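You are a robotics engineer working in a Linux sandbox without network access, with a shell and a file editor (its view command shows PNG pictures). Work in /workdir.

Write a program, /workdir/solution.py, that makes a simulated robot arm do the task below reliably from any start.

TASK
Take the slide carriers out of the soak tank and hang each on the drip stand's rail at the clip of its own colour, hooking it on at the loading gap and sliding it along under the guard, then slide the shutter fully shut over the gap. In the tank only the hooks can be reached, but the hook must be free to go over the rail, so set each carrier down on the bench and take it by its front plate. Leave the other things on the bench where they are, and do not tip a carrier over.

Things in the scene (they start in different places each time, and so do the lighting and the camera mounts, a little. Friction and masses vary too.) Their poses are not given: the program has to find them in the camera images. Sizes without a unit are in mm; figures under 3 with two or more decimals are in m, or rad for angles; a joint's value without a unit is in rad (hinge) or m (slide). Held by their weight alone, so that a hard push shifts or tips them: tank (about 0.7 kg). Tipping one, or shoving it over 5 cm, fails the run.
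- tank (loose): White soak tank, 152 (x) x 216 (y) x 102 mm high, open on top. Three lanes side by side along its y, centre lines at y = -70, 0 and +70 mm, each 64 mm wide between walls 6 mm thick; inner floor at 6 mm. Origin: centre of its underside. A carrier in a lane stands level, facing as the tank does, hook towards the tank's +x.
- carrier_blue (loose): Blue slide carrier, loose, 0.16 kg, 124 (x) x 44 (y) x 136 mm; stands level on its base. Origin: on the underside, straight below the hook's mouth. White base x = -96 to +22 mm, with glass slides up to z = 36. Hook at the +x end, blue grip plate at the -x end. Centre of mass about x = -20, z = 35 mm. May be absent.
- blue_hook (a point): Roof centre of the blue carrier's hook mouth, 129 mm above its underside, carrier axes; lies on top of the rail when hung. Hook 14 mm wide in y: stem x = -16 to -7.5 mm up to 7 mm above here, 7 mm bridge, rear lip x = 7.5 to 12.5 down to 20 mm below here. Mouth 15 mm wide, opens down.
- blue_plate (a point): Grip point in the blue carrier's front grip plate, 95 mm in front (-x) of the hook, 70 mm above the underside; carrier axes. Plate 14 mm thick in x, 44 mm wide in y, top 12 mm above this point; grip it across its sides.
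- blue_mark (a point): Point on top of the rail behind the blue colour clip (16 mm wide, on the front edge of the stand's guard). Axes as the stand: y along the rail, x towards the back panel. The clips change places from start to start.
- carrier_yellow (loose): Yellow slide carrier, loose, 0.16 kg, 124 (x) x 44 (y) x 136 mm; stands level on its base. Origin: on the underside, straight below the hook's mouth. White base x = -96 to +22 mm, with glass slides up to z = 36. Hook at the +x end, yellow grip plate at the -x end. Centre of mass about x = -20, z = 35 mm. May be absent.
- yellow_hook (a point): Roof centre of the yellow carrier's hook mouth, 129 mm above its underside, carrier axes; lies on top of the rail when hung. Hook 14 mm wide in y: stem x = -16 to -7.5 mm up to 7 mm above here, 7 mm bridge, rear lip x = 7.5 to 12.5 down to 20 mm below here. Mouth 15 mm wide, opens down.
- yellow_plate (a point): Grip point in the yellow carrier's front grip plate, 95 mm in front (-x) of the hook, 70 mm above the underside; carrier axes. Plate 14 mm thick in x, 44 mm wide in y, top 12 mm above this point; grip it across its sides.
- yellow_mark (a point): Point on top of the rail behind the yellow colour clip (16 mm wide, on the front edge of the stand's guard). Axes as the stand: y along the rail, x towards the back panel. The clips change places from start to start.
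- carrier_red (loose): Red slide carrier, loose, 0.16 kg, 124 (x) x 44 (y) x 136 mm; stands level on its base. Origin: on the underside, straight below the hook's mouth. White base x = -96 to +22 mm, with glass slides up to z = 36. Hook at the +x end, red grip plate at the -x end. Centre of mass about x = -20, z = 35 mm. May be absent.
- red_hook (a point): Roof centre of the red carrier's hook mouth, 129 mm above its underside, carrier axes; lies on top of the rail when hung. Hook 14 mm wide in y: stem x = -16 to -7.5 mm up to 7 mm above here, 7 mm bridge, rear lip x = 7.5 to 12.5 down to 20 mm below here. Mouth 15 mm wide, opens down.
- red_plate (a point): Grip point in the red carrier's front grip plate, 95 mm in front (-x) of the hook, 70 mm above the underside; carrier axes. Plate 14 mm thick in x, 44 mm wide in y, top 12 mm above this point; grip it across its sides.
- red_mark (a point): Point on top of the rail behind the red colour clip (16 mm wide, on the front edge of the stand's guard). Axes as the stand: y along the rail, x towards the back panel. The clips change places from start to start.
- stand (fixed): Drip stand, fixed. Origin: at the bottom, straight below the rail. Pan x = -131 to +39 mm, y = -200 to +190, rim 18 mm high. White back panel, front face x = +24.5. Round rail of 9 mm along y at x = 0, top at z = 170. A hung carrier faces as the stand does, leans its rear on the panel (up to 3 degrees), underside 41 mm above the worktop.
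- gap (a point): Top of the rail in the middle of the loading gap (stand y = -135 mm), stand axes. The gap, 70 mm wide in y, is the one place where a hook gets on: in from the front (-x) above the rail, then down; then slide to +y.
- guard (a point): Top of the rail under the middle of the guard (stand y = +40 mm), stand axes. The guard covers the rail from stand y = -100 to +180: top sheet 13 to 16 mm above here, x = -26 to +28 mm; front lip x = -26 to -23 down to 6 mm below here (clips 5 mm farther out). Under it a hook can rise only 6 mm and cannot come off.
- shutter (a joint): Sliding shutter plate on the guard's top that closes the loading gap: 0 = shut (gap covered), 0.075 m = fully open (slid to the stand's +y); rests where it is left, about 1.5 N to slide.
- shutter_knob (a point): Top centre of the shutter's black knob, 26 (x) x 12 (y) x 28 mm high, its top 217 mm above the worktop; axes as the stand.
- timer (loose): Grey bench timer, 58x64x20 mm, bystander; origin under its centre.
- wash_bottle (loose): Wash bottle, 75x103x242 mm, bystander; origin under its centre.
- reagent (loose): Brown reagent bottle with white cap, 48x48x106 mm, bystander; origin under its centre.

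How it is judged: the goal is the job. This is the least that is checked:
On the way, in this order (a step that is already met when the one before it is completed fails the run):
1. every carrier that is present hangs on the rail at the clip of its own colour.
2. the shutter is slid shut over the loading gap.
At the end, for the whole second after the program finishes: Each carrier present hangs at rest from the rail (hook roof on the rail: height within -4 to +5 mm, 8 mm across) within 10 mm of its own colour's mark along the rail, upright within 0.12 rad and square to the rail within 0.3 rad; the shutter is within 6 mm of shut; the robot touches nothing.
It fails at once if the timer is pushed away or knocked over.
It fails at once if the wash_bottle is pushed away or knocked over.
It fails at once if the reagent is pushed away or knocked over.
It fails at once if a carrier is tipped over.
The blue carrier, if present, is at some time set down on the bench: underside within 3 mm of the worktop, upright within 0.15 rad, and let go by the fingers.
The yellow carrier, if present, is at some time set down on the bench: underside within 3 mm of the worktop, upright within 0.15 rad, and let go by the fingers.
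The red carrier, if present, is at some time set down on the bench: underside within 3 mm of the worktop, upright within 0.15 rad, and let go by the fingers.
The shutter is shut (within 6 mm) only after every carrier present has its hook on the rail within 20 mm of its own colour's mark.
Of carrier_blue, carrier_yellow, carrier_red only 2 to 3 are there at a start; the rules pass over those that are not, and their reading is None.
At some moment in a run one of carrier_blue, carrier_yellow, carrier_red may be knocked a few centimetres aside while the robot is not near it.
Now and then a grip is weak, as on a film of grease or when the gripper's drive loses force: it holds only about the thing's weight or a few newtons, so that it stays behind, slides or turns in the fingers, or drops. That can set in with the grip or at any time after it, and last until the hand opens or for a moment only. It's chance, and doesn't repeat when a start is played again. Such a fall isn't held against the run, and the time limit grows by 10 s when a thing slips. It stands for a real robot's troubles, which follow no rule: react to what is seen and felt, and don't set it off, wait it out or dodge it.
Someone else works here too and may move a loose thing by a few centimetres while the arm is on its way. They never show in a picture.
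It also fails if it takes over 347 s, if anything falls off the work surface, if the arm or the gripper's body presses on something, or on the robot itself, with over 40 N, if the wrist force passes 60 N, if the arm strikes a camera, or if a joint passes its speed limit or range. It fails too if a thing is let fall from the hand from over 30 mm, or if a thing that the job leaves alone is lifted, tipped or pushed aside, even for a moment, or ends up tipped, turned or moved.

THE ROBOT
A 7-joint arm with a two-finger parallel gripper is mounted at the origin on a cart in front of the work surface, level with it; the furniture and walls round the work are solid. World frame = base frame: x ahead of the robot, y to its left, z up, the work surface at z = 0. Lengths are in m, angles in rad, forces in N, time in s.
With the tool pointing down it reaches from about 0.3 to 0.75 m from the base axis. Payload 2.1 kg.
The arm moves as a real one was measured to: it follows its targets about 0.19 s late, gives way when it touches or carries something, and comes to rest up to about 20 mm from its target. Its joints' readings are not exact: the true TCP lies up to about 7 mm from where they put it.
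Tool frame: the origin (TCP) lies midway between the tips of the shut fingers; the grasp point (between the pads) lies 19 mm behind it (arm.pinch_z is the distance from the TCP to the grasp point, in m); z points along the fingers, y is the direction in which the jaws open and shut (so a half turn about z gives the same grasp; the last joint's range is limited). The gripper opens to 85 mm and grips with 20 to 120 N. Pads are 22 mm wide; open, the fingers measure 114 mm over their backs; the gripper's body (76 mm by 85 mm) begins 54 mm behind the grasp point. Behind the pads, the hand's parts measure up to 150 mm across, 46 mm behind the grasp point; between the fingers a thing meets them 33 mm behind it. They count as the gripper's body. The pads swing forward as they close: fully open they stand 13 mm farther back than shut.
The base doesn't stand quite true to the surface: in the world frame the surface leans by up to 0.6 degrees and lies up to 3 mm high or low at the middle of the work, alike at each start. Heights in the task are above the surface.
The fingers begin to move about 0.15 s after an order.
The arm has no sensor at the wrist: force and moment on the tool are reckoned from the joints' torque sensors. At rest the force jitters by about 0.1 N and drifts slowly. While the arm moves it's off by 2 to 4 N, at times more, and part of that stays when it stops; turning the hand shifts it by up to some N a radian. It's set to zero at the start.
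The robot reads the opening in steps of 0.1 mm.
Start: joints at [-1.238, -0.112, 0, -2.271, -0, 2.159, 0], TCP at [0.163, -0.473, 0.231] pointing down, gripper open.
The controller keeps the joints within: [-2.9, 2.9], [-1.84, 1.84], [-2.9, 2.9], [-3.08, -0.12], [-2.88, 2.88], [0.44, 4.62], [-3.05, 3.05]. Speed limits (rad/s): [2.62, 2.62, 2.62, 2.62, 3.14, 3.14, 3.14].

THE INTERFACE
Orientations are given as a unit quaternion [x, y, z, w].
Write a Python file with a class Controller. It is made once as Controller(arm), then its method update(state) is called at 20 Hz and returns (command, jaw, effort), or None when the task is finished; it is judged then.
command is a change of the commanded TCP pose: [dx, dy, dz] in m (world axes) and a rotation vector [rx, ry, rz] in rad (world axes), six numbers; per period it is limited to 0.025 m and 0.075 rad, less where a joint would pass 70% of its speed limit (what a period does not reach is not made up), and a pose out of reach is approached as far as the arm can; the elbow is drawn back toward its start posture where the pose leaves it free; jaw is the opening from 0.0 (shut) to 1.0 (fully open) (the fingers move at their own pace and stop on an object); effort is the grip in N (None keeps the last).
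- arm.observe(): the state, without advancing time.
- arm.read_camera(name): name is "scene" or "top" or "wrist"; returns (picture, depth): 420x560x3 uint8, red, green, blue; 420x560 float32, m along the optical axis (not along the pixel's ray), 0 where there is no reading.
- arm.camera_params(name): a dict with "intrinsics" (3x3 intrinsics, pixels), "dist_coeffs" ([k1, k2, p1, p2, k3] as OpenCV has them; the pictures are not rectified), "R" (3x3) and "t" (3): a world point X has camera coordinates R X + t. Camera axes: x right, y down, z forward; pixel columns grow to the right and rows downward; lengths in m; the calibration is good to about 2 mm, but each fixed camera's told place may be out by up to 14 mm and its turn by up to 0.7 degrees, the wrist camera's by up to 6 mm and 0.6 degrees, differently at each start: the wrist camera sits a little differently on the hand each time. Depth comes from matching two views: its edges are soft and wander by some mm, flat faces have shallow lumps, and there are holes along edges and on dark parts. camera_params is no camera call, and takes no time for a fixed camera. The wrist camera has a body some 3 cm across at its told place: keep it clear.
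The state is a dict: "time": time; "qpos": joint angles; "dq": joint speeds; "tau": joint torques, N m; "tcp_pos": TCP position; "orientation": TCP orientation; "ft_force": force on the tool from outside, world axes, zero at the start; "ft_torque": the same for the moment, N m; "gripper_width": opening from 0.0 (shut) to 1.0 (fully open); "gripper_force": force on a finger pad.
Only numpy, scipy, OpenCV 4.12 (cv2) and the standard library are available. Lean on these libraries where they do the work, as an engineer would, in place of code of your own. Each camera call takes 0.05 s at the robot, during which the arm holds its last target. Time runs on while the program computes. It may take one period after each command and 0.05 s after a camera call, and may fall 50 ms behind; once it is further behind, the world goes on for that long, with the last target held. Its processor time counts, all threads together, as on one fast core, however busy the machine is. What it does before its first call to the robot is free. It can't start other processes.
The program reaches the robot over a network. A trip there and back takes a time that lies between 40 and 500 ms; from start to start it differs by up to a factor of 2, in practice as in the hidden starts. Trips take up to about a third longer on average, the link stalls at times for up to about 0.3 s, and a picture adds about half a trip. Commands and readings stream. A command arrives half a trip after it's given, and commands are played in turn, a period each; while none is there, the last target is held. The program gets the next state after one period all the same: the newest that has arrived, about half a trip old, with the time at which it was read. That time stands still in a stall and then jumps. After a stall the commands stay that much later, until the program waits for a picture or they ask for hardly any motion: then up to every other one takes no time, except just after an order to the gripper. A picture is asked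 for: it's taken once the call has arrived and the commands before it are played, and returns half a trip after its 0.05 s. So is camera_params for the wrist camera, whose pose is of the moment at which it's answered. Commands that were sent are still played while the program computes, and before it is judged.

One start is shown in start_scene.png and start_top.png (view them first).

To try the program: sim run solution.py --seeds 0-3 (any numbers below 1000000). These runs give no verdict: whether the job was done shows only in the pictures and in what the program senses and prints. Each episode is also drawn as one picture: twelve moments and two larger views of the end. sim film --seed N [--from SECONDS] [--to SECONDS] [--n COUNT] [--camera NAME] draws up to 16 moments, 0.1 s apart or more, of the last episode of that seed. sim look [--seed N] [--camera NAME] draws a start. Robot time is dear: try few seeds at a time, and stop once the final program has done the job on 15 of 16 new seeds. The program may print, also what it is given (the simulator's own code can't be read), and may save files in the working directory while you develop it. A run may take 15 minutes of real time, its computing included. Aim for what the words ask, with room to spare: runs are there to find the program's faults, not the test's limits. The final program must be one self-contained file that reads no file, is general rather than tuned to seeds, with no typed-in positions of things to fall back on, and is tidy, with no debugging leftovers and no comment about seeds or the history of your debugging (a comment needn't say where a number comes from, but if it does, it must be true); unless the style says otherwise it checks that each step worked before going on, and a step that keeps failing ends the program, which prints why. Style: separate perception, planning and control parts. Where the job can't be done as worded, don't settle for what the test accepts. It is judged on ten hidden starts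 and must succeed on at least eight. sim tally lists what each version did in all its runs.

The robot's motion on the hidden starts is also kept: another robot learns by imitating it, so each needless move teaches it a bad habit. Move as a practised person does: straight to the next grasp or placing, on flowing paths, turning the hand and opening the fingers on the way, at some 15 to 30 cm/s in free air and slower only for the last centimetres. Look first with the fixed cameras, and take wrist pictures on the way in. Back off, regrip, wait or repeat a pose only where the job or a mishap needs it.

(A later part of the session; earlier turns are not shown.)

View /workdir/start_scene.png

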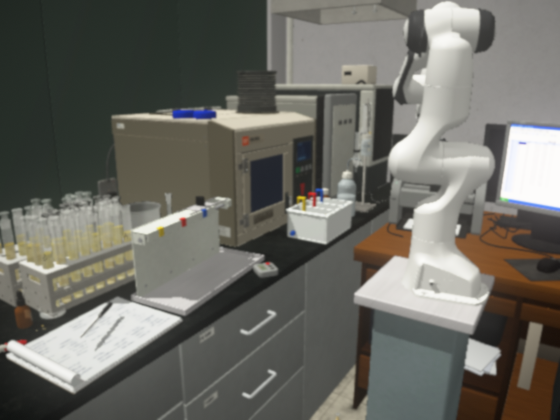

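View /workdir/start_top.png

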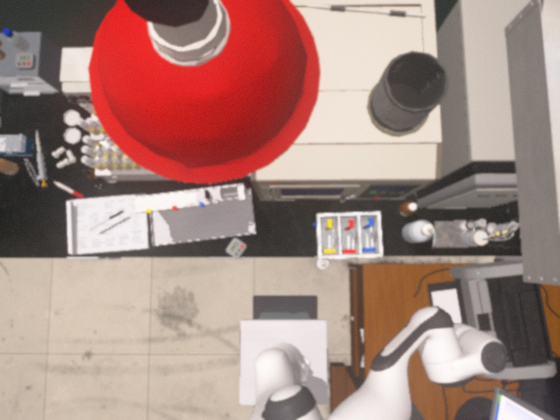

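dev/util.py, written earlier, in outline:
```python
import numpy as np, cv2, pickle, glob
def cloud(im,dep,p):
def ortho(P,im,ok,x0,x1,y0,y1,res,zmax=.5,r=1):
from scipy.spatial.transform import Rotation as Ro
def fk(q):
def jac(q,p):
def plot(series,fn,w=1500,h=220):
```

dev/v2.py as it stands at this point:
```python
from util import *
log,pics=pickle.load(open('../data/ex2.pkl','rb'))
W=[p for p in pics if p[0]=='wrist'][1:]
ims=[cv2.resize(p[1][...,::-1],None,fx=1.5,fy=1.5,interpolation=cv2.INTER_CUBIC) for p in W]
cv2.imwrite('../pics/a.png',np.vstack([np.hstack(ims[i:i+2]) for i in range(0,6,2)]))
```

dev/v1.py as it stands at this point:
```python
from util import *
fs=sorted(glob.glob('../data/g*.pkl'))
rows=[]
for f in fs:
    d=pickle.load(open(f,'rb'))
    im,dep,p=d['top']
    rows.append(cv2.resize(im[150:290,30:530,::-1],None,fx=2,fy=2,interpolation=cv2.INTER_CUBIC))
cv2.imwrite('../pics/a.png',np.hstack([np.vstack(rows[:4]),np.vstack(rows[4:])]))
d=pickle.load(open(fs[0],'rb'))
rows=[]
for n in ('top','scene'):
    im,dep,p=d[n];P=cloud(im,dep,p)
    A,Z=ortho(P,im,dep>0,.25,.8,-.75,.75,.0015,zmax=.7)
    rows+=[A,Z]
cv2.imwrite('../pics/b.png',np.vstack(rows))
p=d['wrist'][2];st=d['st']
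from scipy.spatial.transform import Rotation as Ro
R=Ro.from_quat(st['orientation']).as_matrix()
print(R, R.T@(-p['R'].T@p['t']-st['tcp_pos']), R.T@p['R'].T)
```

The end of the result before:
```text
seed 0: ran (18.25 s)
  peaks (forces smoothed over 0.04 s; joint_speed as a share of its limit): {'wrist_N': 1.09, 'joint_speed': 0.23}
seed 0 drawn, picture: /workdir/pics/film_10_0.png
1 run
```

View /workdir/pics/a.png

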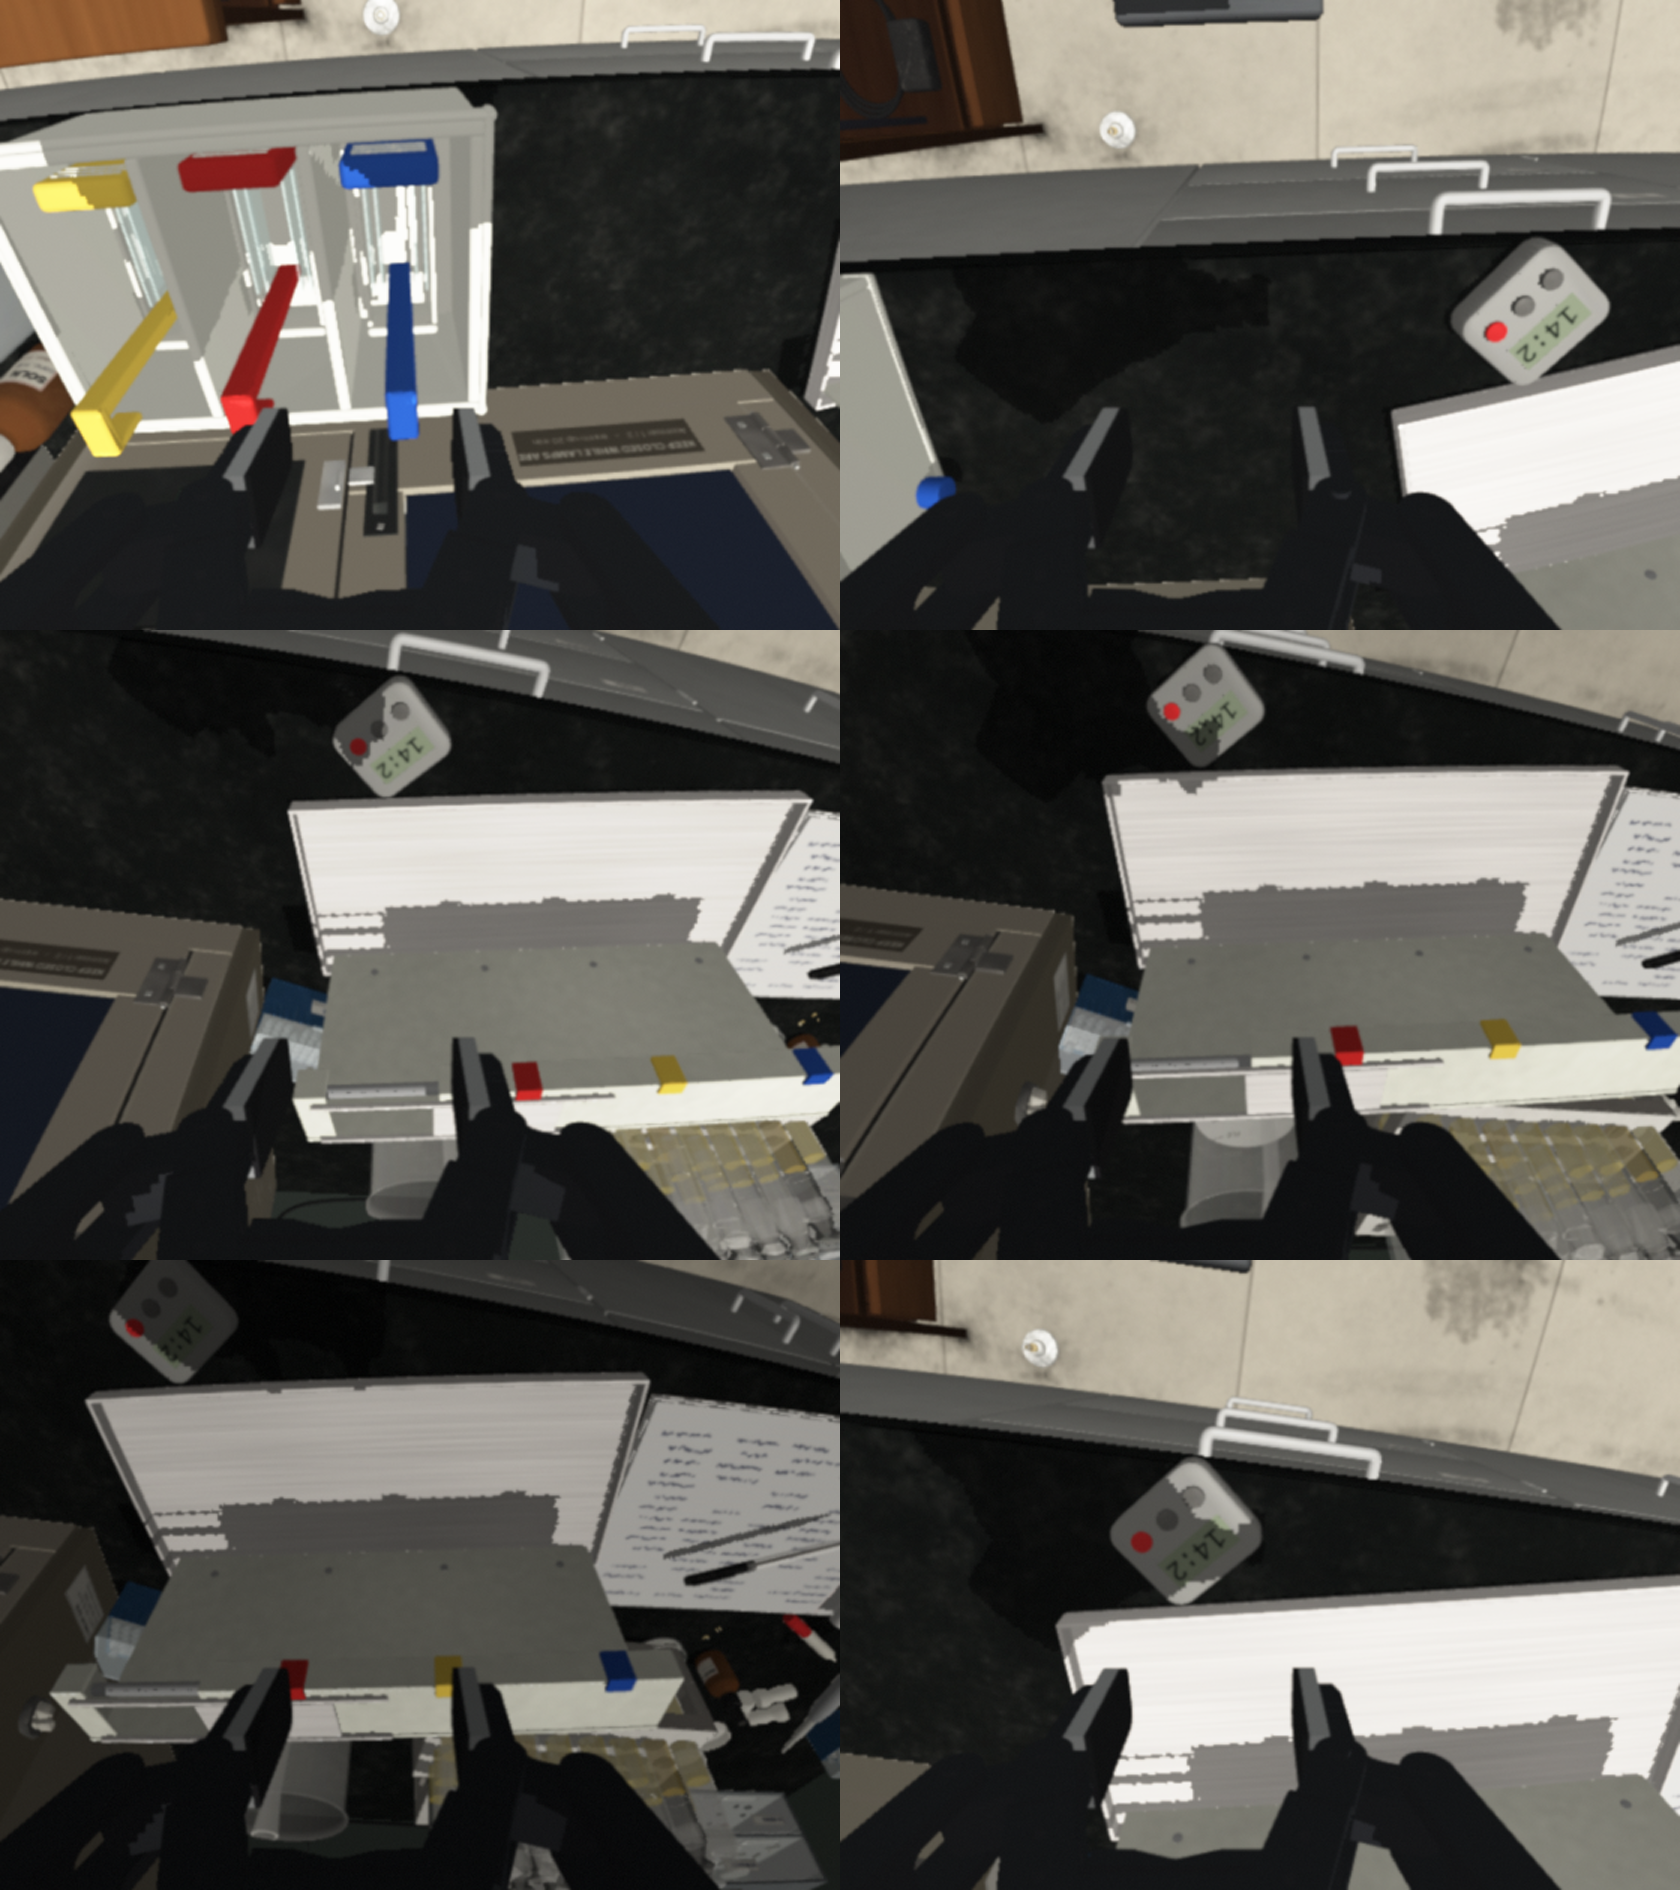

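```bash
cd /workdir/dev; cat > v4.py <<'E'
from util import *
from scipy.optimize import least_squares
np.set_printoptions(precision=4,suppress=True,linewidth=200)
log,pics=pickle.load(open('../data/ex2.pkl','rb'))
W=[p for p in pics if p[0]=='wrist'][1:]
def plane(P):
    m=np.ones(len(P),bool)
    for th in (.01,.005,.003,.002):
        c=P[m].mean(0);n=np.linalg.svd(P[m]-c,full_matrices=False)[2][2];r=(P-c)@n;m=abs(r)<th
    return n,c,r[m].std()
def scat(L,c,ax,lim,res=.0005):
    (a0,a1),(b0,b1)=lim;I=np.full((int((b1-b0)/res),int((a1-a0)/res),3),(90,60,40),np.uint8)
    for v in np.arange(np.ceil(a0*50),a1*50)/50: j=int((v-a0)/res);cv2.line(I,(j,0),(j,9999),(130,100,80));cv2.putText(I,'%d'%round(v*1e3),(j,10),0,.35,(0,255,0))
    for v in np.arange(np.ceil(b0*50),b1*50)/50: i=int((b1-v)/res);cv2.line(I,(0,i),(9999,i),(130,100,80));cv2.putText(I,'%d'%round(v*1e3),(0,i),0,.35,(0,255,0))
    j=((L[:,ax[0]]-a0)/res).astype(int);i=((b1-L[:,ax[1]])/res).astype(int);m=(i>=0)&(j>=0)&(i<I.shape[0])&(j<I.shape[1])
    I[i[m],j[m]]=c[m][:,::-1];return I
if __name__=='__main__':
  Ls=[];Cs=[]
  for k in range(6):
    _,im,dep,p,st=W[k];P=cloud(im,dep,p);ok=dep>0
    b=P[ok&(abs(P[...,2])<.01)&(im.max(2)<50)&(P[...,0]>.39)&(P[...,0]<.56)]
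    n,c,s=plane(b);n*=np.sign(n[2]);print(k,'bench',n,c,s)
    if k in(2,3,4):
        g=P[ok&(P[...,2]>.03)&(P[...,2]<.14)&(P[...,1]>.2)&(P[...,1]<.45)&(P[...,0]>.5)&(P[...,0]<.65)]
        m,d,s=plane(g);m*=np.sign(m[0]);print('  panel',m,d,s,m@n)
        x=m-n*(m@n);x/=np.linalg.norm(x);R=np.c_[x,np.cross(n,x),n]
        L=(P[ok]-c)@R;C=im[ok];L[:,0]+=.0245-((d-c)@R)[0]
        e=L[(C.max(1)>70)&(abs(L[:,0]+.07)<.03)&(L[:,2]>-.005)&(L[:,2]<.03)];L[:,1]+=-.2-np.percentile(e[:,1],.05)
        f=L[(abs(L[:,0]+.07)<.03)&(abs(L[:,1])<.1)&(L[:,2]<.03)];print('  floor',np.median(f[:,2]))
        Ls.append(L);Cs.append((255*(C/255.)**.6).astype(np.uint8))
  L=np.vstack(Ls);C=np.vstack(Cs);m=(L[:,2]<.23)&(L[:,0]<.06)&(L[:,0]>-.15);L=L[m];C=C[m]
  t=L[:,2]>.15
  A=scat(L[t],C[t],(1,0),((-.22,.22),(-.06,.06)),.0003);B=scat(L[t],C[t],(1,2),((-.22,.22),(.14,.23)),.0003)
  D=[]
  for y0,y1 in((-.16,-.11),(-.0,.16),(-.2,-.172)):
    m=(L[:,1]>y0)&(L[:,1]<y1);D.append(scat(L[m],C[m],(0,2),((-.15,.05),(-.01,.23)),.00041))
  D=np.hstack(D);w=min(D.shape[1],A.shape[1])
  cv2.imwrite('../pics/a.png',np.vstack([A[:,:w],B[:,:w],D[:,:w]]))
  _,im,dep,p,st=W[0];P=cloud(im,dep,p);m=(dep>0)&(P[...,2]<.16)&(P[...,2]>-.01)&(abs(P[...,1]+.2)<.032)&(P[...,0]>.36)
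  _,im2,dep2,p2,st=W[0];
  cv2.imwrite('../pics/b.png',np.hstack([scat(P[m],im[m],(0,2),((.36,.62),(-.01,.16)),.0003),scat(P[m],im[m],(1,2),((-.26,-.14),(-.01,.16)),.0003)]))
E
python3 v4.py
```

View /workdir/pics/a.png

View /workdir/pics/b.png

```text
0 bench [-0.0032  0.0362  0.9993] [ 0.4672 -0.0282  0.0007] 0.0007564209238552807
1 bench [-0.0116  0.0219  0.9997] [0.4482 0.0429 0.0066] 0.000661241013536266
2 bench [-0.0242  0.0271  0.9993] [0.4154 0.2844 0.005 ] 0.0008595053011669136
  panel [0.9727 0.2316 0.0158] [0.5981 0.3244 0.0861] 0.0008474262483127307 -0.0013914350170435553
  floor 0.0009254954746137467
3 bench [-0.0246  0.0247  0.9994] [0.4194 0.2727 0.005 ] 0.0008412321954191166
  panel [0.9719 0.2343 0.0217] [0.6015 0.3178 0.0813] 0.0008003959673916701 0.0035232621990019053
  floor 0.0010572040043728896
4 bench [-0.0318  0.0199  0.9993] [0.4102 0.3884 0.0065] 0.0008407918275826688
  panel [0.9728 0.2306 0.0236] [0.6042 0.3249 0.0874] 0.0007957850943583933 -0.0027757351051016224
  floor 0.005439220388577802
5 bench [-0.018   0.0143  0.9997] [0.429  0.1947 0.007 ] 0.0006929129665986508
```

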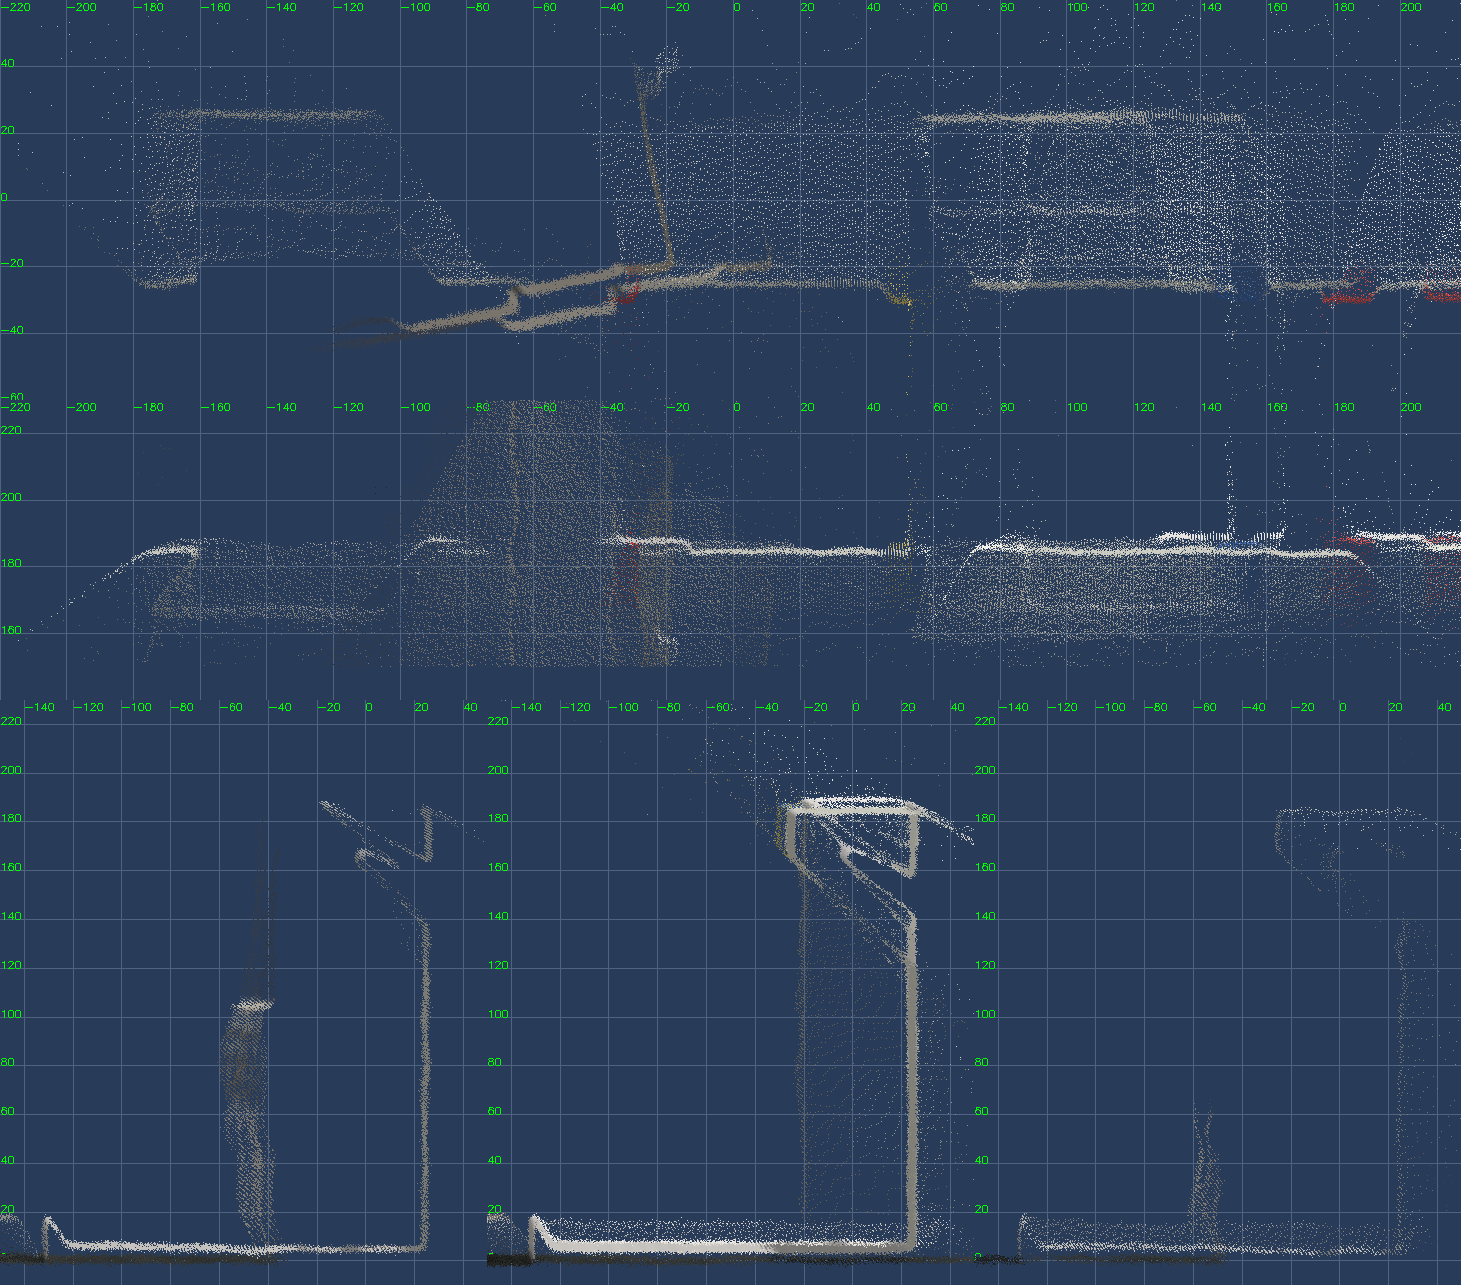

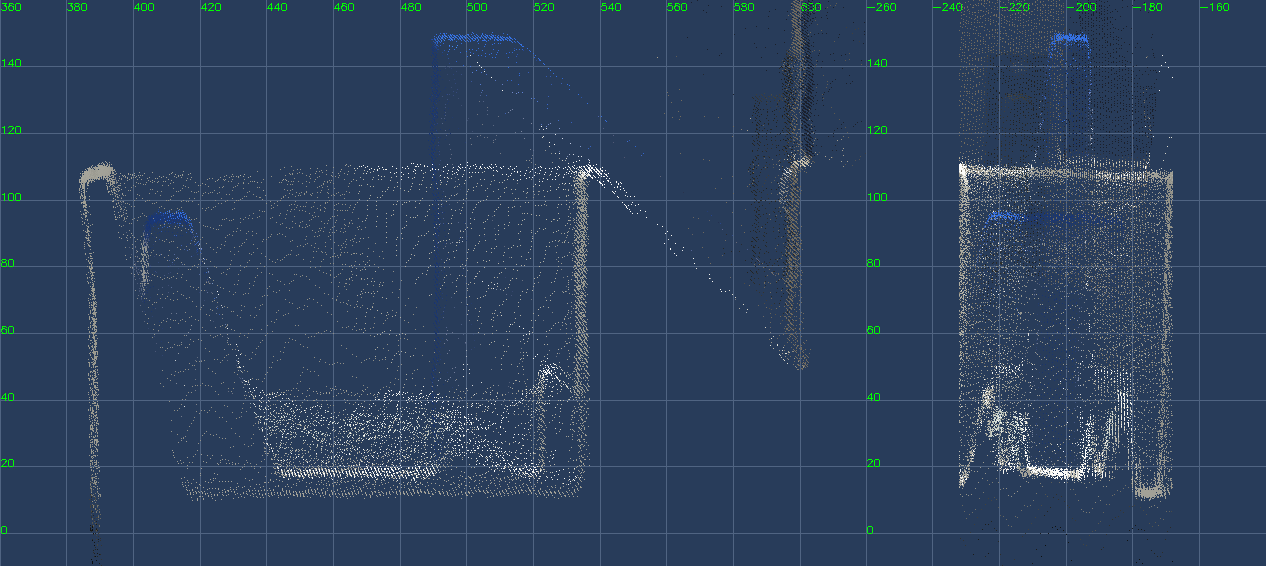

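```bash
cd /workdir/dev; cat > p1_head.py <<'E'
"""Hang the slide carriers on the drip stand and shut its shutter.

Four parts: the shapes of the things, perception (box models fitted to colour edges and
depth), control (smooth paths, with feedback against joint friction) and planning (what
to do next, the steps themselves and what to do after a mishap).  Poses are 4x4 matrices.
"""
from collections import deque
from dataclasses import dataclass

import cv2
import numpy as np
from scipy import ndimage
from scipy.optimize import least_squares, minimize
from scipy.spatial.transform import Rotation

cv2.setNumThreads(1)

MM = 1e-3
PERIOD = 0.05
COLOURS = ("blue", "yellow", "red")


# ======================================================================================
# Geometry and the shapes of the things
# ======================================================================================

def pose(xyz=(0, 0, 0), rotvec=(0, 0, 0)):
    T = np.eye(4)
    T[:3, :3] = cv2.Rodrigues(np.array(rotvec, float))[0]
    T[:3, 3] = xyz
    return T


def level_pose(xyz, yaw=0.0):
    return pose(xyz, (0, 0, yaw))


def shifted(T, offset):
    """T moved by an offset in world axes."""
    return pose(offset) @ T


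def inverse(T):
    return np.linalg.inv(T)


def to_world(T, points):
    return np.asarray(points) @ T[:3, :3].T + T[:3, 3]


def to_local(T, points):
    return (np.asarray(points) - T[:3, 3]) @ T[:3, :3]


def rotvec_between(A, B):
    """World-axis rotation vector that turns pose A's axes into B's."""
    return Rotation.from_matrix(B[:3, :3] @ A[:3, :3].T).as_rotvec()


def yaw_of(T):
    return np.arctan2(-T[0, 1], T[1, 1])


def tilt_of(T):
    return np.arccos(np.clip(T[2, 2], -1, 1))


def unit(v):
    return v / (np.linalg.norm(v, axis=-1, keepdims=True) + 1e-12)


class Boxes:
    """A union of axis-aligned boxes, each given as (x0, x1, y0, y1, z0, z1) in mm."""

    def __init__(self, *boxes):
        limits = np.array(boxes, float).reshape(-1, 3, 2) * MM
        self.centre = limits.mean(2)
        self.half = np.diff(limits, axis=2)[..., 0] / 2

    def distance(self, points):
        """Signed distance of each point from the surface."""
        x, y, z = np.abs(points.T[:, None] - self.centre.T[..., None]) - self.half.T[..., None]
        outside = np.sqrt(np.maximum(x, 0) ** 2 + np.maximum(y, 0) ** 2 + np.maximum(z, 0) ** 2)
        return (outside + np.minimum(np.maximum(np.maximum(x, y), z), 0)).min(0)

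    def miss(self, eye, rays):
        """Signed distance by which each ray from the eye passes the outline."""
        c, h, d = (self.centre - eye).T[..., None], self.half.T[..., None], rays.T
        gaps = [(np.abs(c[i] * d[j] - c[j] * d[i]) - h[i] * np.abs(d[j]) - h[j] * np.abs(d[i]))
                / (np.hypot(d[i], d[j]) + 1e-9) for i, j in ((0, 1), (1, 2), (2, 0))]
        return np.max(gaps, axis=0).min(0)


# Carrier, in its own axes. The coloured parts: plate, stem, bridge and lip.
CARRIER = Boxes((-102, -88, -22, 22, 30, 82), (-16, -7.5, -7, 7, 20, 136),
                (-16, 12.5, -7, 7, 129, 136), (7.5, 12.5, -7, 7, 109, 136))
CARRIER_BASE = np.array([(x, y, 0) for x in (-102, 22) for y in (-22, 22)]) * MM
CARRIER_MIDDLE = np.array([-50, 0, 90]) * MM
HOOK = np.array([0, 0, 129]) * MM
PLATE = np.array([-95, 0, 70]) * MM
PLATE_TOP = 82 * MM
HOOK_WIDTH, PLATE_WIDTH = 14 * MM, 44 * MM

# Stand, in its own axes. Faces: pan floor, front rim, back panel and guard.
STAND = Boxes((-131, 39, -200, 190, -20, 4), (-131, -128, -200, 190, 0, 18),
              (24.5, 40, -180, 180, 0, 186), (-26, 28, -100, 180, 164, 186))
PAN = Boxes((-131, 39, -200, 190, 0, 18))
RAIL_TOP, GUARD_TOP = 170 * MM, 186 * MM
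GAP_Y, GUARD_START, GUARD_END = -135 * MM, -100 * MM, 180 * MM
CLIP_FRONT, CLIP_TOP = -31 * MM, 187.5 * MM
KNOB = Boxes((-13, 13, -6, 6, 189, 217))
KNOB_SHUT_Y, SHUTTER_TRAVEL = -130 * MM, 75 * MM
TANK_HEIGHT = 102 * MM

JAW_SPAN = 85 * MM

E
cat > p2_perc.py <<'E'

# ======================================================================================
# Perception
# ======================================================================================

def thinned(items, count):
    """At most `count` items, evenly picked."""
    return items[np.linspace(0, len(items) - 1, min(count, len(items))).astype(int)]


def window(size):
    return np.ones((size, size), np.uint8)


class Camera:
    """A camera's lens and its told pose."""

    def __init__(self, params, shape=(420, 560)):
        self.K, self.dist = params["intrinsics"], params["dist_coeffs"]
        self.pose = np.eye(4)
        self.pose[:3, :3], self.pose[:3, 3] = params["R"].T, -params["R"].T @ params["t"]
        x, y = cv2.initInverseRectificationMap(self.K, self.dist, None, np.eye(3),
                                               shape[::-1], cv2.CV_32FC1)
        self.rays = np.dstack([x, y, np.ones_like(x)])

    def project(self, points):
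        """Pixel coordinates (u, v) of points in camera axes."""
        xy = points[..., :2] / points[..., 2:]
        xy = xy * (1 + self.dist[0] * (xy ** 2).sum(-1, keepdims=True))
        return xy * self.K[0, 0] + self.K[:2, 2]


class View:
    """One picture with its points in the world. Levelling turns it about `pivot`."""

    def __init__(self, camera, rgb, depth, camera_pose, pivot):
        self.camera, self.rgb, self.depth = camera, rgb, depth
        self.grey = cv2.cvtColor(rgb, cv2.COLOR_RGB2GRAY)
        self.valid = depth > 0
        self.pivot = np.asarray(pivot)
        self.lean = np.eye(4)       # the rotation that levelling has applied
        self.bench_z = 0.0
        self.bench_grey = 0.0
        self.bench = np.zeros((0, 3))
        self._place(camera_pose)

    def _place(self, camera_pose):
        self.pose, self.eye = camera_pose, camera_pose[:3, 3]
        self.points = cv2.transform(self.camera.rays * self.depth[..., None], camera_pose[:3])

    def rays(self, mask):
        return unit(self.camera.rays[mask] @ self.pose[:3, :3].T)

    def turn_upright(self, up):
        """Turn the view so that `up` becomes vertical; returns the motion applied."""
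        turn = pose(rotvec=np.cross(up, (0, 0, 1)))
        motion = pose(self.pivot) @ turn @ pose(-self.pivot)
        self.lean = turn @ self.lean
        self.bench = to_world(motion, self.bench)
        self._place(motion @ self.pose)
        return motion

    def level(self, expected_up=(0, 0, 1)):
        """Find the dark worktop and make it level."""
        points, grey = self.points[::3, ::3], self.grey[::3, ::3]
        low = self.valid[::3, ::3] & (np.abs(points[..., 2]) < 0.035) & within_reach(points)
        if low.sum() < 50:
            self.turn_upright(expected_up)
            return
        dark = low & (grey < 1.8 * np.percentile(grey[low], 8) + 10)
        self.bench_grey = np.median(grey[dark])
        bench = thinned(points[dark], 500).astype(float)
        A = np.c_[bench[:, :2] - self.pivot[:2], np.ones(len(bench))]
        slope = -np.asarray(expected_up)[:2]
        fit = least_squares(lambda c: np.r_[A @ c - bench[:, 2], 0.3 * (c[:2] - slope)],
                            np.r_[slope, np.median(bench[:, 2])],
                            jac=lambda c: np.vstack([A, 0.3 * np.eye(2, 3)]),
                            loss="cauchy", f_scale=2 * MM, ftol=1e-4)
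        self.bench = bench[np.abs(fit.fun[:-2]) < 5 * MM]
        self.turn_upright(unit(np.r_[-fit.x[:2], 1]))
        if len(self.bench):
            self.bench_z = np.median(self.bench[:, 2])

    def colour_mask(self, colour):
        """Pixels of a carrier colour, out to where the colour is at half its strength."""
        r, g, b = cv2.split(self.rgb)
        if colour == "red":
            strength, pure = cv2.subtract(r, cv2.max(g, b)), cv2.absdiff(g, b) < 0.17 * r
        elif colour == "blue":
            strength, pure = cv2.subtract(b, r), b > 1.2 * g
        else:
            strength, pure = cv2.subtract(cv2.min(r, g), b), g > 0.72 * r
        core = pure & (strength > 22) & (strength > 0.33 * cv2.max(cv2.max(r, g), b))
        peak = cv2.dilate(strength * core, window(5))
        return (peak > 0) & (strength > peak // 2)


def within_reach(points):
    return (points[..., 0] > 0.3) & (np.hypot(points[..., 0], points[..., 1]) < 0.78)


def fit_pose(start, residuals, scale, steps=12):
    """Robust six-axis fit of a pose; residuals(pose) is in m."""
    def moved(x):
        return start @ pose(x[:3], x[3:])
    fit = least_squares(lambda x: np.r_[residuals(moved(x)), 0.02 * x[:3], 0.002 * x[3:]],
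                        np.zeros(6), loss="cauchy", f_scale=scale, max_nfev=steps, ftol=3e-3,
                        x_scale=[0.01] * 3 + [0.1] * 3)
    return moved(fit.x)


def calibrate_mount(camera, mount, rgb):
    """Correct the wrist camera's place on the hand from the open pads' light sides."""
    grey = cv2.GaussianBlur(cv2.cvtColor(rgb, cv2.COLOR_RGB2GRAY).astype(np.float32), (0, 0), 1)
    inner, outer, tip, heel = 43.8, 48.4, -13.0, -50.5
    edges = [(y, z, ny, 0) for z in np.linspace(heel + 2, tip - 2, 8)
             for y, ny in ((inner, -1), (outer, 1))]
    edges += [(y, tip, 0, 2) for y in np.linspace(inner + 1, outer - 1, 4)]
    edges = np.array(edges)
    edges = np.vstack([edges, edges * (-1, 1, -1, 1)]) * MM
    side = np.full(len(edges), -11 * MM)
    samples = np.stack([np.c_[side, edges[:, :2] + s * edges[:, 2:]] for s in (-0.6, 0.6)])

    def contrast(offset_mm):
        u, v = np.moveaxis(camera.project(
            to_local(mount, samples - offset_mm[..., None, None, :] * MM)), -1, 0)
        values = np.log(ndimage.map_coordinates(grey, [v, u], order=1, mode="nearest") + 10)
        return np.tanh(values[..., 0, :] - values[..., 1, :]).mean(-1)

    grid = np.mgrid[-7:8, -7:8, -6:7:2].reshape(3, -1).T.astype(float)
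    start = grid[contrast(grid).argmax()]
    fit = minimize(lambda x: -contrast(x), start, method="Nelder-Mead", options={
        "initial_simplex": start + 0.7 * np.eye(4, 3), "xatol": 0.1, "fatol": 1.0})
    return shifted(mount, fit.x * MM) if -fit.fun > 0.2 else mount


def fit_stand(view, guess, noise=1 * MM):
    """Refine the stand's pose from its faces and the pan's outline, and level the view on it.

    Returns the pose and the number of outline pixels that agree with it.
    """
    points = view.points[::4, ::4][view.valid[::4, ::4] & (view.grey[::4, ::4] > view.bench_grey + 15)]
    local = to_local(guess, points)
    points = points[(np.abs(local[:, 0] + 0.05) < 0.11) & (np.abs(local[:, 1]) < 0.17)
                    & (local[:, 2] < 0.2)]
    points = thinned(points, 1500)
    hand = cv2.dilate((view.valid & (view.depth < 0.2)).astype(np.uint8), window(13)) > 0
    step = 2 * view.bench_grey + 30
    edges = ((cv2.Canny(view.grey, step, 2 * step, L2gradient=True) > 0) & ~hand
             & (cv2.erode(view.grey, window(7)) < 1.3 * view.bench_grey + 8))
    rays, bench = view.rays(edges), thinned(view.bench, 100)

    def face_errors(T, points):
        return STAND.distance(to_local(T, points))

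    def outline_errors(T, rays):
        return PAN.miss(to_local(T, view.eye), rays @ T[:3, :3])

    T = guess
    for gate, scale in ((25 * MM, 5 * MM), (5 * noise, noise)):
        near = thinned(points[np.abs(face_errors(T, points)) < gate], 300)
        outline = thinned(rays[np.abs(outline_errors(T, rays)) < gate], 200)
        T = fit_pose(T, lambda S: np.r_[face_errors(S, near), outline_errors(S, outline),
                                        to_local(S, bench)[:, 2]], scale)
    support = int((np.abs(outline_errors(T, rays)) < 1.5 * noise).sum())
    if support < 80 or tilt_of(T) > 0.05:
        return None
    T = view.turn_upright(T[:3, 2]) @ T
    view.bench_z = T[2, 3]
    return T


def find_stand(view):
    """The stand in the top view: the longest light strip at the guard's height starts the fit."""
    height = view.points[..., 2] - view.bench_z
    strip = (view.valid & (np.abs(height - GUARD_TOP) < 0.012) & within_reach(view.points)
             & (view.grey > 3 * view.bench_grey))
    labels, count = ndimage.label(ndimage.binary_opening(ndimage.binary_closing(strip), window(3)))
    if not count:
        return None
    xy = view.points[(labels == np.bincount(labels.ravel())[1:].argmax() + 1) & strip][:, :2]
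    along = np.linalg.eigh(np.cov(xy.T))[1][:, 1]
    along *= np.sign(along[1])
    frame = level_pose((0, 0, view.bench_z), np.arctan2(-along[0], along[1]))
    local = xy @ frame[:2, :2]
    origin = (np.percentile(local[:, 0], 2) + 0.026, np.percentile(local[:, 1], 99) - GUARD_END, 0)
    return fit_stand(view, frame @ pose(origin), noise=2.5 * MM)


def find_mark(view, stand, colour):
    """Where a colour's clip sits along the rail, or None if it isn't seen."""
    eye = to_local(stand, view.eye)
    rays = view.rays(view.colour_mask(colour)) @ stand[:3, :3]
    rays = rays[(rays[:, 0] > 0.01) & (rays[:, 2] < -0.01)]
    on_top = eye + rays * ((CLIP_TOP - eye[2]) / rays[:, 2:])
    steep = -rays[:, 2] > 3 * rays[:, 0]
    on_front = eye + rays * ((CLIP_FRONT - eye[0]) / rays[:, :1])
    hits = np.where((steep | (on_top[:, 0] > CLIP_FRONT))[:, None], on_top, on_front)
    y = hits[(np.abs(hits[:, 0] - CLIP_FRONT - 4 * MM) < 12 * MM) & (hits[:, 2] > 0.166)
             & (hits[:, 1] > GUARD_START) & (hits[:, 1] < GUARD_END), 1]
    if len(y) < 4:
        return None
    return y[np.abs(y - np.median(y)) < 0.016].mean()


def carrier_guesses(points):
    """Poses that put the plate and the stem on the two largest clusters of the points."""
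    cells = ((points - points.min(0)) / 0.012).astype(int)
    grid = np.zeros(cells.max(0) + 1, bool)
    grid[tuple(cells.T)] = True
    labels = ndimage.label(grid, np.ones((3, 3, 3)))[0][tuple(cells.T)]
    sizes = np.bincount(labels)
    clusters = [points[labels == k] for k in np.argsort(-sizes)[:2] if sizes[k] >= 8]
    if len(clusters) < 2:
        return
    for plate, stem in (clusters, clusters[::-1]):
        axis = np.linalg.eigh(np.cov(stem.T))[1][:, 2]
        for z in (np.array([0.0, 0, 1]), axis, -axis):
            y = unit(np.cross(z, stem.mean(0) - plate.mean(0)))
            T = np.eye(4)
            T[:3, :3] = np.c_[np.cross(y, z), y, z]
            on_plate, on_stem = plate @ T[:3, :3], stem @ T[:3, :3]
            yield T @ pose((np.median(on_stem[:, 0]) + 0.014, np.median(on_plate[:, 1]),
                            np.percentile(on_plate[:, 2], 97) - PLATE_TOP))


def fit_carrier(view, colour, guess, radius=0.16):
    """A carrier's pose from its coloured parts in a wrist view, or None."""
    mask = view.colour_mask(colour)
    labels = cv2.connectedComponents(mask.astype(np.uint8))[1]
    inner = (cv2.erode(mask.astype(np.uint8), window(5)) > 0) & view.valid
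    points = view.points[inner]
    near = ((np.linalg.norm(points - to_world(guess, CARRIER_MIDDLE), axis=1) < radius)
            & (points[:, 2] > -0.02))
    if near.sum() < 150:
        return None
    border = mask & (cv2.erode(mask.astype(np.uint8), window(3)) == 0)
    rays = thinned(view.rays(border & np.isin(labels, np.unique(labels[inner][near]))), 220)
    points = thinned(points[near], 600).astype(float)

    def agreement(T, points, scale):
        return np.exp(-(CARRIER.distance(to_local(T, points)) / scale) ** 2).mean()

    def errors(T):
        return np.r_[CARRIER.distance(to_local(T, points[::3])),
                     CARRIER.miss(to_local(T, view.eye), rays @ T[:3, :3])]

    T = max([guess, *carrier_guesses(points)], key=lambda T: agreement(T, points, 5 * MM))
    for scale in (3 * MM, 0.8 * MM):
        T = fit_pose(T, errors, scale)
    local = to_local(T, points)
    close = np.abs(CARRIER.distance(local)) < 3 * MM
    on_plate, on_hook = (close & (local[:, 0] < -0.05)).sum(), (close & (local[:, 0] > -0.05)).sum()
    return T if close.mean() > 0.5 and min(on_plate, on_hook) >= 5 else None


def spot_carrier(view, stand, colour):
    """Rough middle of a carrier in the top view: between its colour's two largest patches."""
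    local = to_local(stand, view.points)
    clip = (np.abs(local[..., 0] + 0.02) < 0.03) & (np.abs(local[..., 1]) < 0.2)
    mask = (view.colour_mask(colour) & view.valid & within_reach(view.points) & ~clip
            & (np.abs(local[..., 2] - 0.08) < 0.1))
    count, labels = cv2.connectedComponents(mask.astype(np.uint8))
    points, labels = view.points[mask], labels[mask]
    sizes = np.bincount(labels, minlength=count)
    if sizes.max() < 25:
        return None
    centres = [points[labels == k].mean(0) for k in np.argsort(-sizes) if sizes[k] >= 10]
    return np.mean([c for c in centres if np.linalg.norm(c - centres[0]) < 0.14][:2], axis=0)


def spot_hung_plate(view, stand, colour):
    """Where a hung carrier's plate is along the rail in the top view, or None."""
    eye = to_local(stand, view.eye)
    rays = view.rays(view.colour_mask(colour)) @ stand[:3, :3]
    hits = eye + rays * ((RAIL_TOP - HOOK[2] + PLATE_TOP - 8 * MM - eye[2]) / rays[:, 2:])
    y = hits[(np.abs(hits[:, 0] - PLATE[0]) < 0.018) & (np.abs(hits[:, 1]) < 0.2), 1]
    return y.mean() if len(y) >= 30 else None

E
cat > t1.py <<'E'
import time,pickle,glob
exec(open('p1_head.py').read()+open('p2_perc.py').read())
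np.set_printoptions(precision=1,suppress=True,linewidth=200)
def tp(st):
    T=np.eye(4);T[:3,:3]=Rotation.from_quat(st['orientation']).as_matrix();T[:3,3]=st['tcp_pos'];return T
def sh(T): return None if T is None else (T[:3,3]*1e3,Rotation.from_matrix(T[:3,:3]).as_rotvec()*1e3)
if __name__=='__main__':
  for f in sorted(glob.glob('../data/g*.pkl')):
    d=pickle.load(open(f,'rb'));t=time.time()
    im,dep,p=d['top'];c=Camera(p);t1=time.time();v=View(c,im,dep,c.pose,(.5,.1,0));v.level();t2=time.time();S=find_stand(v);t3=time.time()
    print(f,sh(S),sh(v.lean)[1],np.array([find_mark(v,S,k) for k in COLOURS])*1e3,[None if (x:=spot_carrier(v,S,k)) is None else x*1e3 for k in COLOURS],np.diff([t,t1,t2,t3,time.time()])*1e3)
    im,dep,p=d['scene'];c=Camera(p);v=View(c,im,dep,c.pose,(.5,.1,0));v.level();S2=fit_stand(v,S,2.5*MM)
    if S2 is not None: print('   scene',sh(S2),np.array([find_mark(v,S2,k) or np.nan for k in COLOURS])*1e3)
    im,dep,p=d['wrist'];c=Camera(p);M=inverse(tp(d['st']))@c.pose;t=time.time();M2=calibrate_mount(c,M,im);print('   mount',(M2-M)[:3,3]*1e3,time.time()-t)
    P=to_world(M2,c.rays*dep[...,None]);u=c.project(to_local(M2,np.array([(-.011,s*.046,z) for s in(-1,1) for z in np.linspace(-.045,-.025,10)]))).round().astype(int)
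    x=P[u[:,1],u[:,0]][dep[u[:,1],u[:,0]]>0];print('   pad x',np.median(x[:,0])*1e3)
  for e in('ex1','ex2'):
    log,pics=pickle.load(open('../data/%s.pkl'%e,'rb'))
    _,im,dep,p,st=pics[0];c=Camera(p);v=View(c,im,dep,c.pose,(.5,.1,0));v.level();S=find_stand(v);print(e,sh(S),np.array([find_mark(v,S,k) for k in COLOURS])*1e3)
    mids={k:spot_carrier(v,S,k) for k in COLOURS}
    W=[p for p in pics if p[0]=='wrist']
    _,im,dep,p,st=W[0];c=Camera(p);M=calibrate_mount(c,inverse(tp(st))@c.pose,im)
    for _,im,dep,p,st in W[1:]:
        v=View(c,im,dep,tp(st)@M,st['tcp_pos']);v.level();print(st['tcp_pos']*1e3,'lean',sh(v.lean)[1],'%.1f'%(v.bench_z*1e3))
        if st['tcp_pos'][1]<-.1:
            for k in COLOURS:
                if mids[k] is not None: t=time.time();print('    ',k,sh(fit_carrier(v,k,pose(mids[k]-CARRIER_MIDDLE))),mids[k]*1e3,time.time()-t)
        else:
            t=time.time();S2=fit_stand(v,S);t=time.time()-t
            if S2 is not None: print('     ',sh(S2),sh(v.lean)[1],np.array([find_mark(v,S2,k) or np.nan for k in COLOURS])*1e3,t)
E
OMP_NUM_THREADS=1 python3 t1.py
```

```text
../data/g0_947.pkl (array([551. , 340.6,   3.8]), array([  0. ,   0. , 208.6])) [-12.6 -11.8  -0.1] [-45.2  42.  140.4] [array([ 450.2, -284. ,   91.3], dtype=float32), None, array([ 448.9, -216.5,   91.6], dtype=float32)] [40.2  7.4 24.9 23.1]
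   mount [-1.1 -3.8  7.6] 0.01214909553527832
   pad x -10.555249713797918
../data/g1_948.pkl (array([581.7, 312.4,   5.2]), array([ -0. ,  -0. , 113.6])) [ 7.5 12.7 -0. ] [144.9  41.7 -54.8] [array([ 408.6, -313.6,   82.5], dtype=float32), array([ 453.8, -176.5,   95.8], dtype=float32), array([ 458.9, -248.7,   95.8], dtype=float32)] [35.5  4.3 20.6 20. ]
   scene (array([587.8, 333.5,   4.7]), array([  0. ,   0. , 121.2])) [153.4  50.5 -44.8]
   mount [1.7 0.3 8.4] 0.011839628219604492
   pad x -10.83049443722813
../data/g2_949.pkl (array([571.5, 311.2,   6.7]), array([  0. ,  -0. , 293.3])) [-6.6  1.7 -0. ] [ 42.  -52.2 142.8] [array([ 463.1, -264. ,   97.7], dtype=float32), array([ 468.6, -193.2,   98.4], dtype=float32), None] [34.1  4.1 19.4 25.2]
   mount [-2.9  0.7  6.1] 0.011049985885620117
   pad x -9.660523784177027
../data/g3_946.pkl (array([576.1, 331.2,  10.4]), array([  0. ,   0. , 184.5])) [-1.5 -6.3 -0. ] [141.4  45.3 -44.5] [array([ 458.1, -198.5,  102.8], dtype=float32), array([ 455.4, -340.5,   97. ], dtype=float32), array([ 452. , -268.5,  107.6], dtype=float32)] [33.8  3.5 20.3 22.6]
   mount [-1.6  2.   9.9] 0.01170039176940918
   pad x -10.263285234348954
../data/g4_980.pkl (array([559.1, 314.8,  -9.7]), array([  0. ,   0. , 280.6])) [-4.8 -9.7 -0. ] [-47.   50.  140.9] [array([ 453.9, -231.6,   83. ], dtype=float32), array([ 454.2, -307.8,   88.4], dtype=float32), array([ 460.2, -166.3,   77.7], dtype=float32)] [36.1  3.9 21.7 20.1]
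   scene (array([555.6, 311.2,   2.7]), array([  0. ,   0. , 293.2])) [ -6.9  86.8 172.8]
   mount [5.4 1.3 3.5] 0.012033462524414062
   pad x -10.001761331774633
../data/g5_978.pkl (array([565.7, 325.8, -16.6]), array([  0. ,   0. , 234.6])) [-3.  -2.9 -0. ] [145.6  44.7 -48.9] [array([ 445.3, -324.8,   76.6], dtype=float32), array([ 455.1, -178.7,   70.1], dtype=float32), array([ 456.8, -253.9,   72.4], dtype=float32)] [34.7  4.4 21.5 20.5]
   scene (array([572.3, 325.6,   2.9]), array([  0. ,   0. , 246.2])) [154.1  53.6 -37.4]
   mount [2.  0.2 1.9] 0.01159524917602539
   pad x -10.437995707425596
../data/g6_984.pkl (array([575.5, 321. ,   1.5]), array([  0. ,   0. , 155.6])) [ 2.9 -5.7  0. ] [ 47.7 -53.3 144. ] [None, array([ 452.4, -321.5,   89.4], dtype=float32), array([ 450.9, -250.3,   94. ], dtype=float32)] [34.2  4.2 23.9 18.3]
   scene (array([598.1, 327.1,   2.7]), array([  0. ,   0. , 149.4])) [ 56.2 -44.7 151.9]
   mount [ 1.2  1.9 10.4] 0.012532949447631836
   pad x -10.592249058284153
../data/g7_987.pkl (array([576.7, 298. ,   2.3]), array([  0. ,  -0. , 316.9])) [-2.4 15.9 -0. ] [-50.5 139.4  45.1] [array([ 460.9, -283.8,   92.6], dtype=float32), array([ 464.6, -351.1,   91.5], dtype=float32), None] [37.7  4.9 23.1 28.8]
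   scene (array([569.5, 294.3, -11.1]), array([  0. ,   0. , 303.2])) [-41.4 146.8  52.8]
   mount [ 0.8 -1.5  7.6] 0.012819290161132812
   pad x -10.509510084044486
ex1 (array([551.3, 340.9,   2.8]), array([  0. ,  -0. , 208.2])) [-46.2  41.1 139.7]
[ 421.6 -209.7  267.4] lean [25.3  3.9  0. ] -1.4
     blue (array([ 514.3, -300.3,    3.5]), array([-58.8,  10.1, 186.6])) [ 452.3 -285.1   92.1] 0.015040874481201172
     red (array([ 509.1, -233.8,    4. ]), array([-22.3,   1. ,  77.3])) [ 449.  -216.6   91.1] 0.01305842399597168
[ 478.7 -211.   185.9] lean [29.3  4.8  0. ] -1.1
     blue (array([ 517. , -301.2,    4.6]), array([-20.2,  -1.9,  61.7])) [ 452.3 -285.1   92.1] 0.015561103820800781
     red (array([ 510.7, -232.3,    4.2]), array([-17.5,   1.7,  98.7])) [ 449.  -216.6   91.1] 0.012758970260620117
[481.7  20.9 218.2] lean [21.1 15.4  0. ] -1.2
      (array([553.9, 324.3,  -0.7]), array([  0. ,  -0. , 251.6])) [16.3 16.7 -0.1] [nan nan nan] 0.013738870620727539
[419.4  20.7 129.8] lean [15.8 13.3  0. ] -1.7
[422.2 190.3 218.3] lean [11.5 19.1  0. ] -0.7
[400.  301.4 257.8] lean [ 9.8 22.9  0. ] -0.4
      (array([551.4, 326.5,   0.6]), array([  0. ,  -0. , 251.3])) [ 4.8 29.3 -0.1] [-41.5   nan 138.9] 0.013272285461425781
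[426.9 397.9 197.3] lean [ 4.7 27.4  0. ] -0.2
      (array([560.7, 331.9,   0.7]), array([  0. ,  -0. , 321.7])) [ 1.9 36.6 -0.1] [-30.9   nan 140.3] 0.01547694206237793
[402.6 201.7 147.7] lean [ 8. 19.  0.] -1.2
      (array([562.1, 331.5,  -0.5]), array([  0. ,  -0. , 255.6])) [ 3.8 24.8 -0.1] [nan nan nan] 0.016951799392700195
[402.4 206.3 152.1] lean [ 9.  17.5  0. ] -1.1
      (array([562.7, 332. ,  -0.2]), array([  0. ,  -0. , 257.7])) [ 4.  19.4 -0.1] [nan nan nan] 0.016696453094482422
ex2 (array([575.9, 331.4,   9.8]), array([  0. ,   0. , 184.9])) [142.4  45.9 -43.9]
[ 463.4 -207.8  189.2] lean [34.4  1.9  0. ] -3.1
     blue (array([ 507.2, -198.8,    2.9]), array([-2.4, -1.6, 16.4])) [ 457.6 -197.6  103.8] 0.012809514999389648
     yellow (array([ 512.4, -335.8,    2.8]), array([19.2, -2.5, 54.7])) [ 456.  -340.   101.5] 0.012225866317749023
     red (array([ 505.8, -272.7,    3.1]), array([-32.7,  -2.5,  28.4])) [ 452.2 -268.2  102.3] 0.012299299240112305
[416.1  20.1 107.5] lean [23.1 11.8  0. ] -3.1
      (array([558.9, 339.4,  -2.8]), array([  0. ,  -0. , 245.2])) [17.7 14.1 -0.1] [nan nan nan] 0.01783895492553711
[437.8 178.5 255.7] lean [30.4 21.1  0. ] -0.7
      (array([569.5, 338. ,   0. ]), array([  0. ,  -0. , 232.5])) [25.5 24.  -0.1] [139.9  43.9 -45.1] 0.018749713897705078
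[480.8 201.1 267.1] lean [27.2 22.5  0. ] -1.4
      (array([569.9, 336.7,  -0.5]), array([  0. ,  -0. , 233.8])) [24.6 24.9 -0.1] [139.3  43.4 -45.5] 0.01777815818786621
[445.  325.2 258.5] lean [22.9 23.4  0. ] -0.7
      (array([573.8, 341.1,   0.1]), array([  0. ,  -0. , 234.4])) [20.3 27.4 -0.1] [140.4  42.4 -42.3] 0.015643596649169922
[436.5 202.2 127.5] lean [15.6 17.9  0. ] -2.9
      (array([567.5, 340.6,  -2.1]), array([  0. ,  -0. , 241.8])) [11.5 25.3 -0.1] [nan nan nan] 0.01605224609375
```

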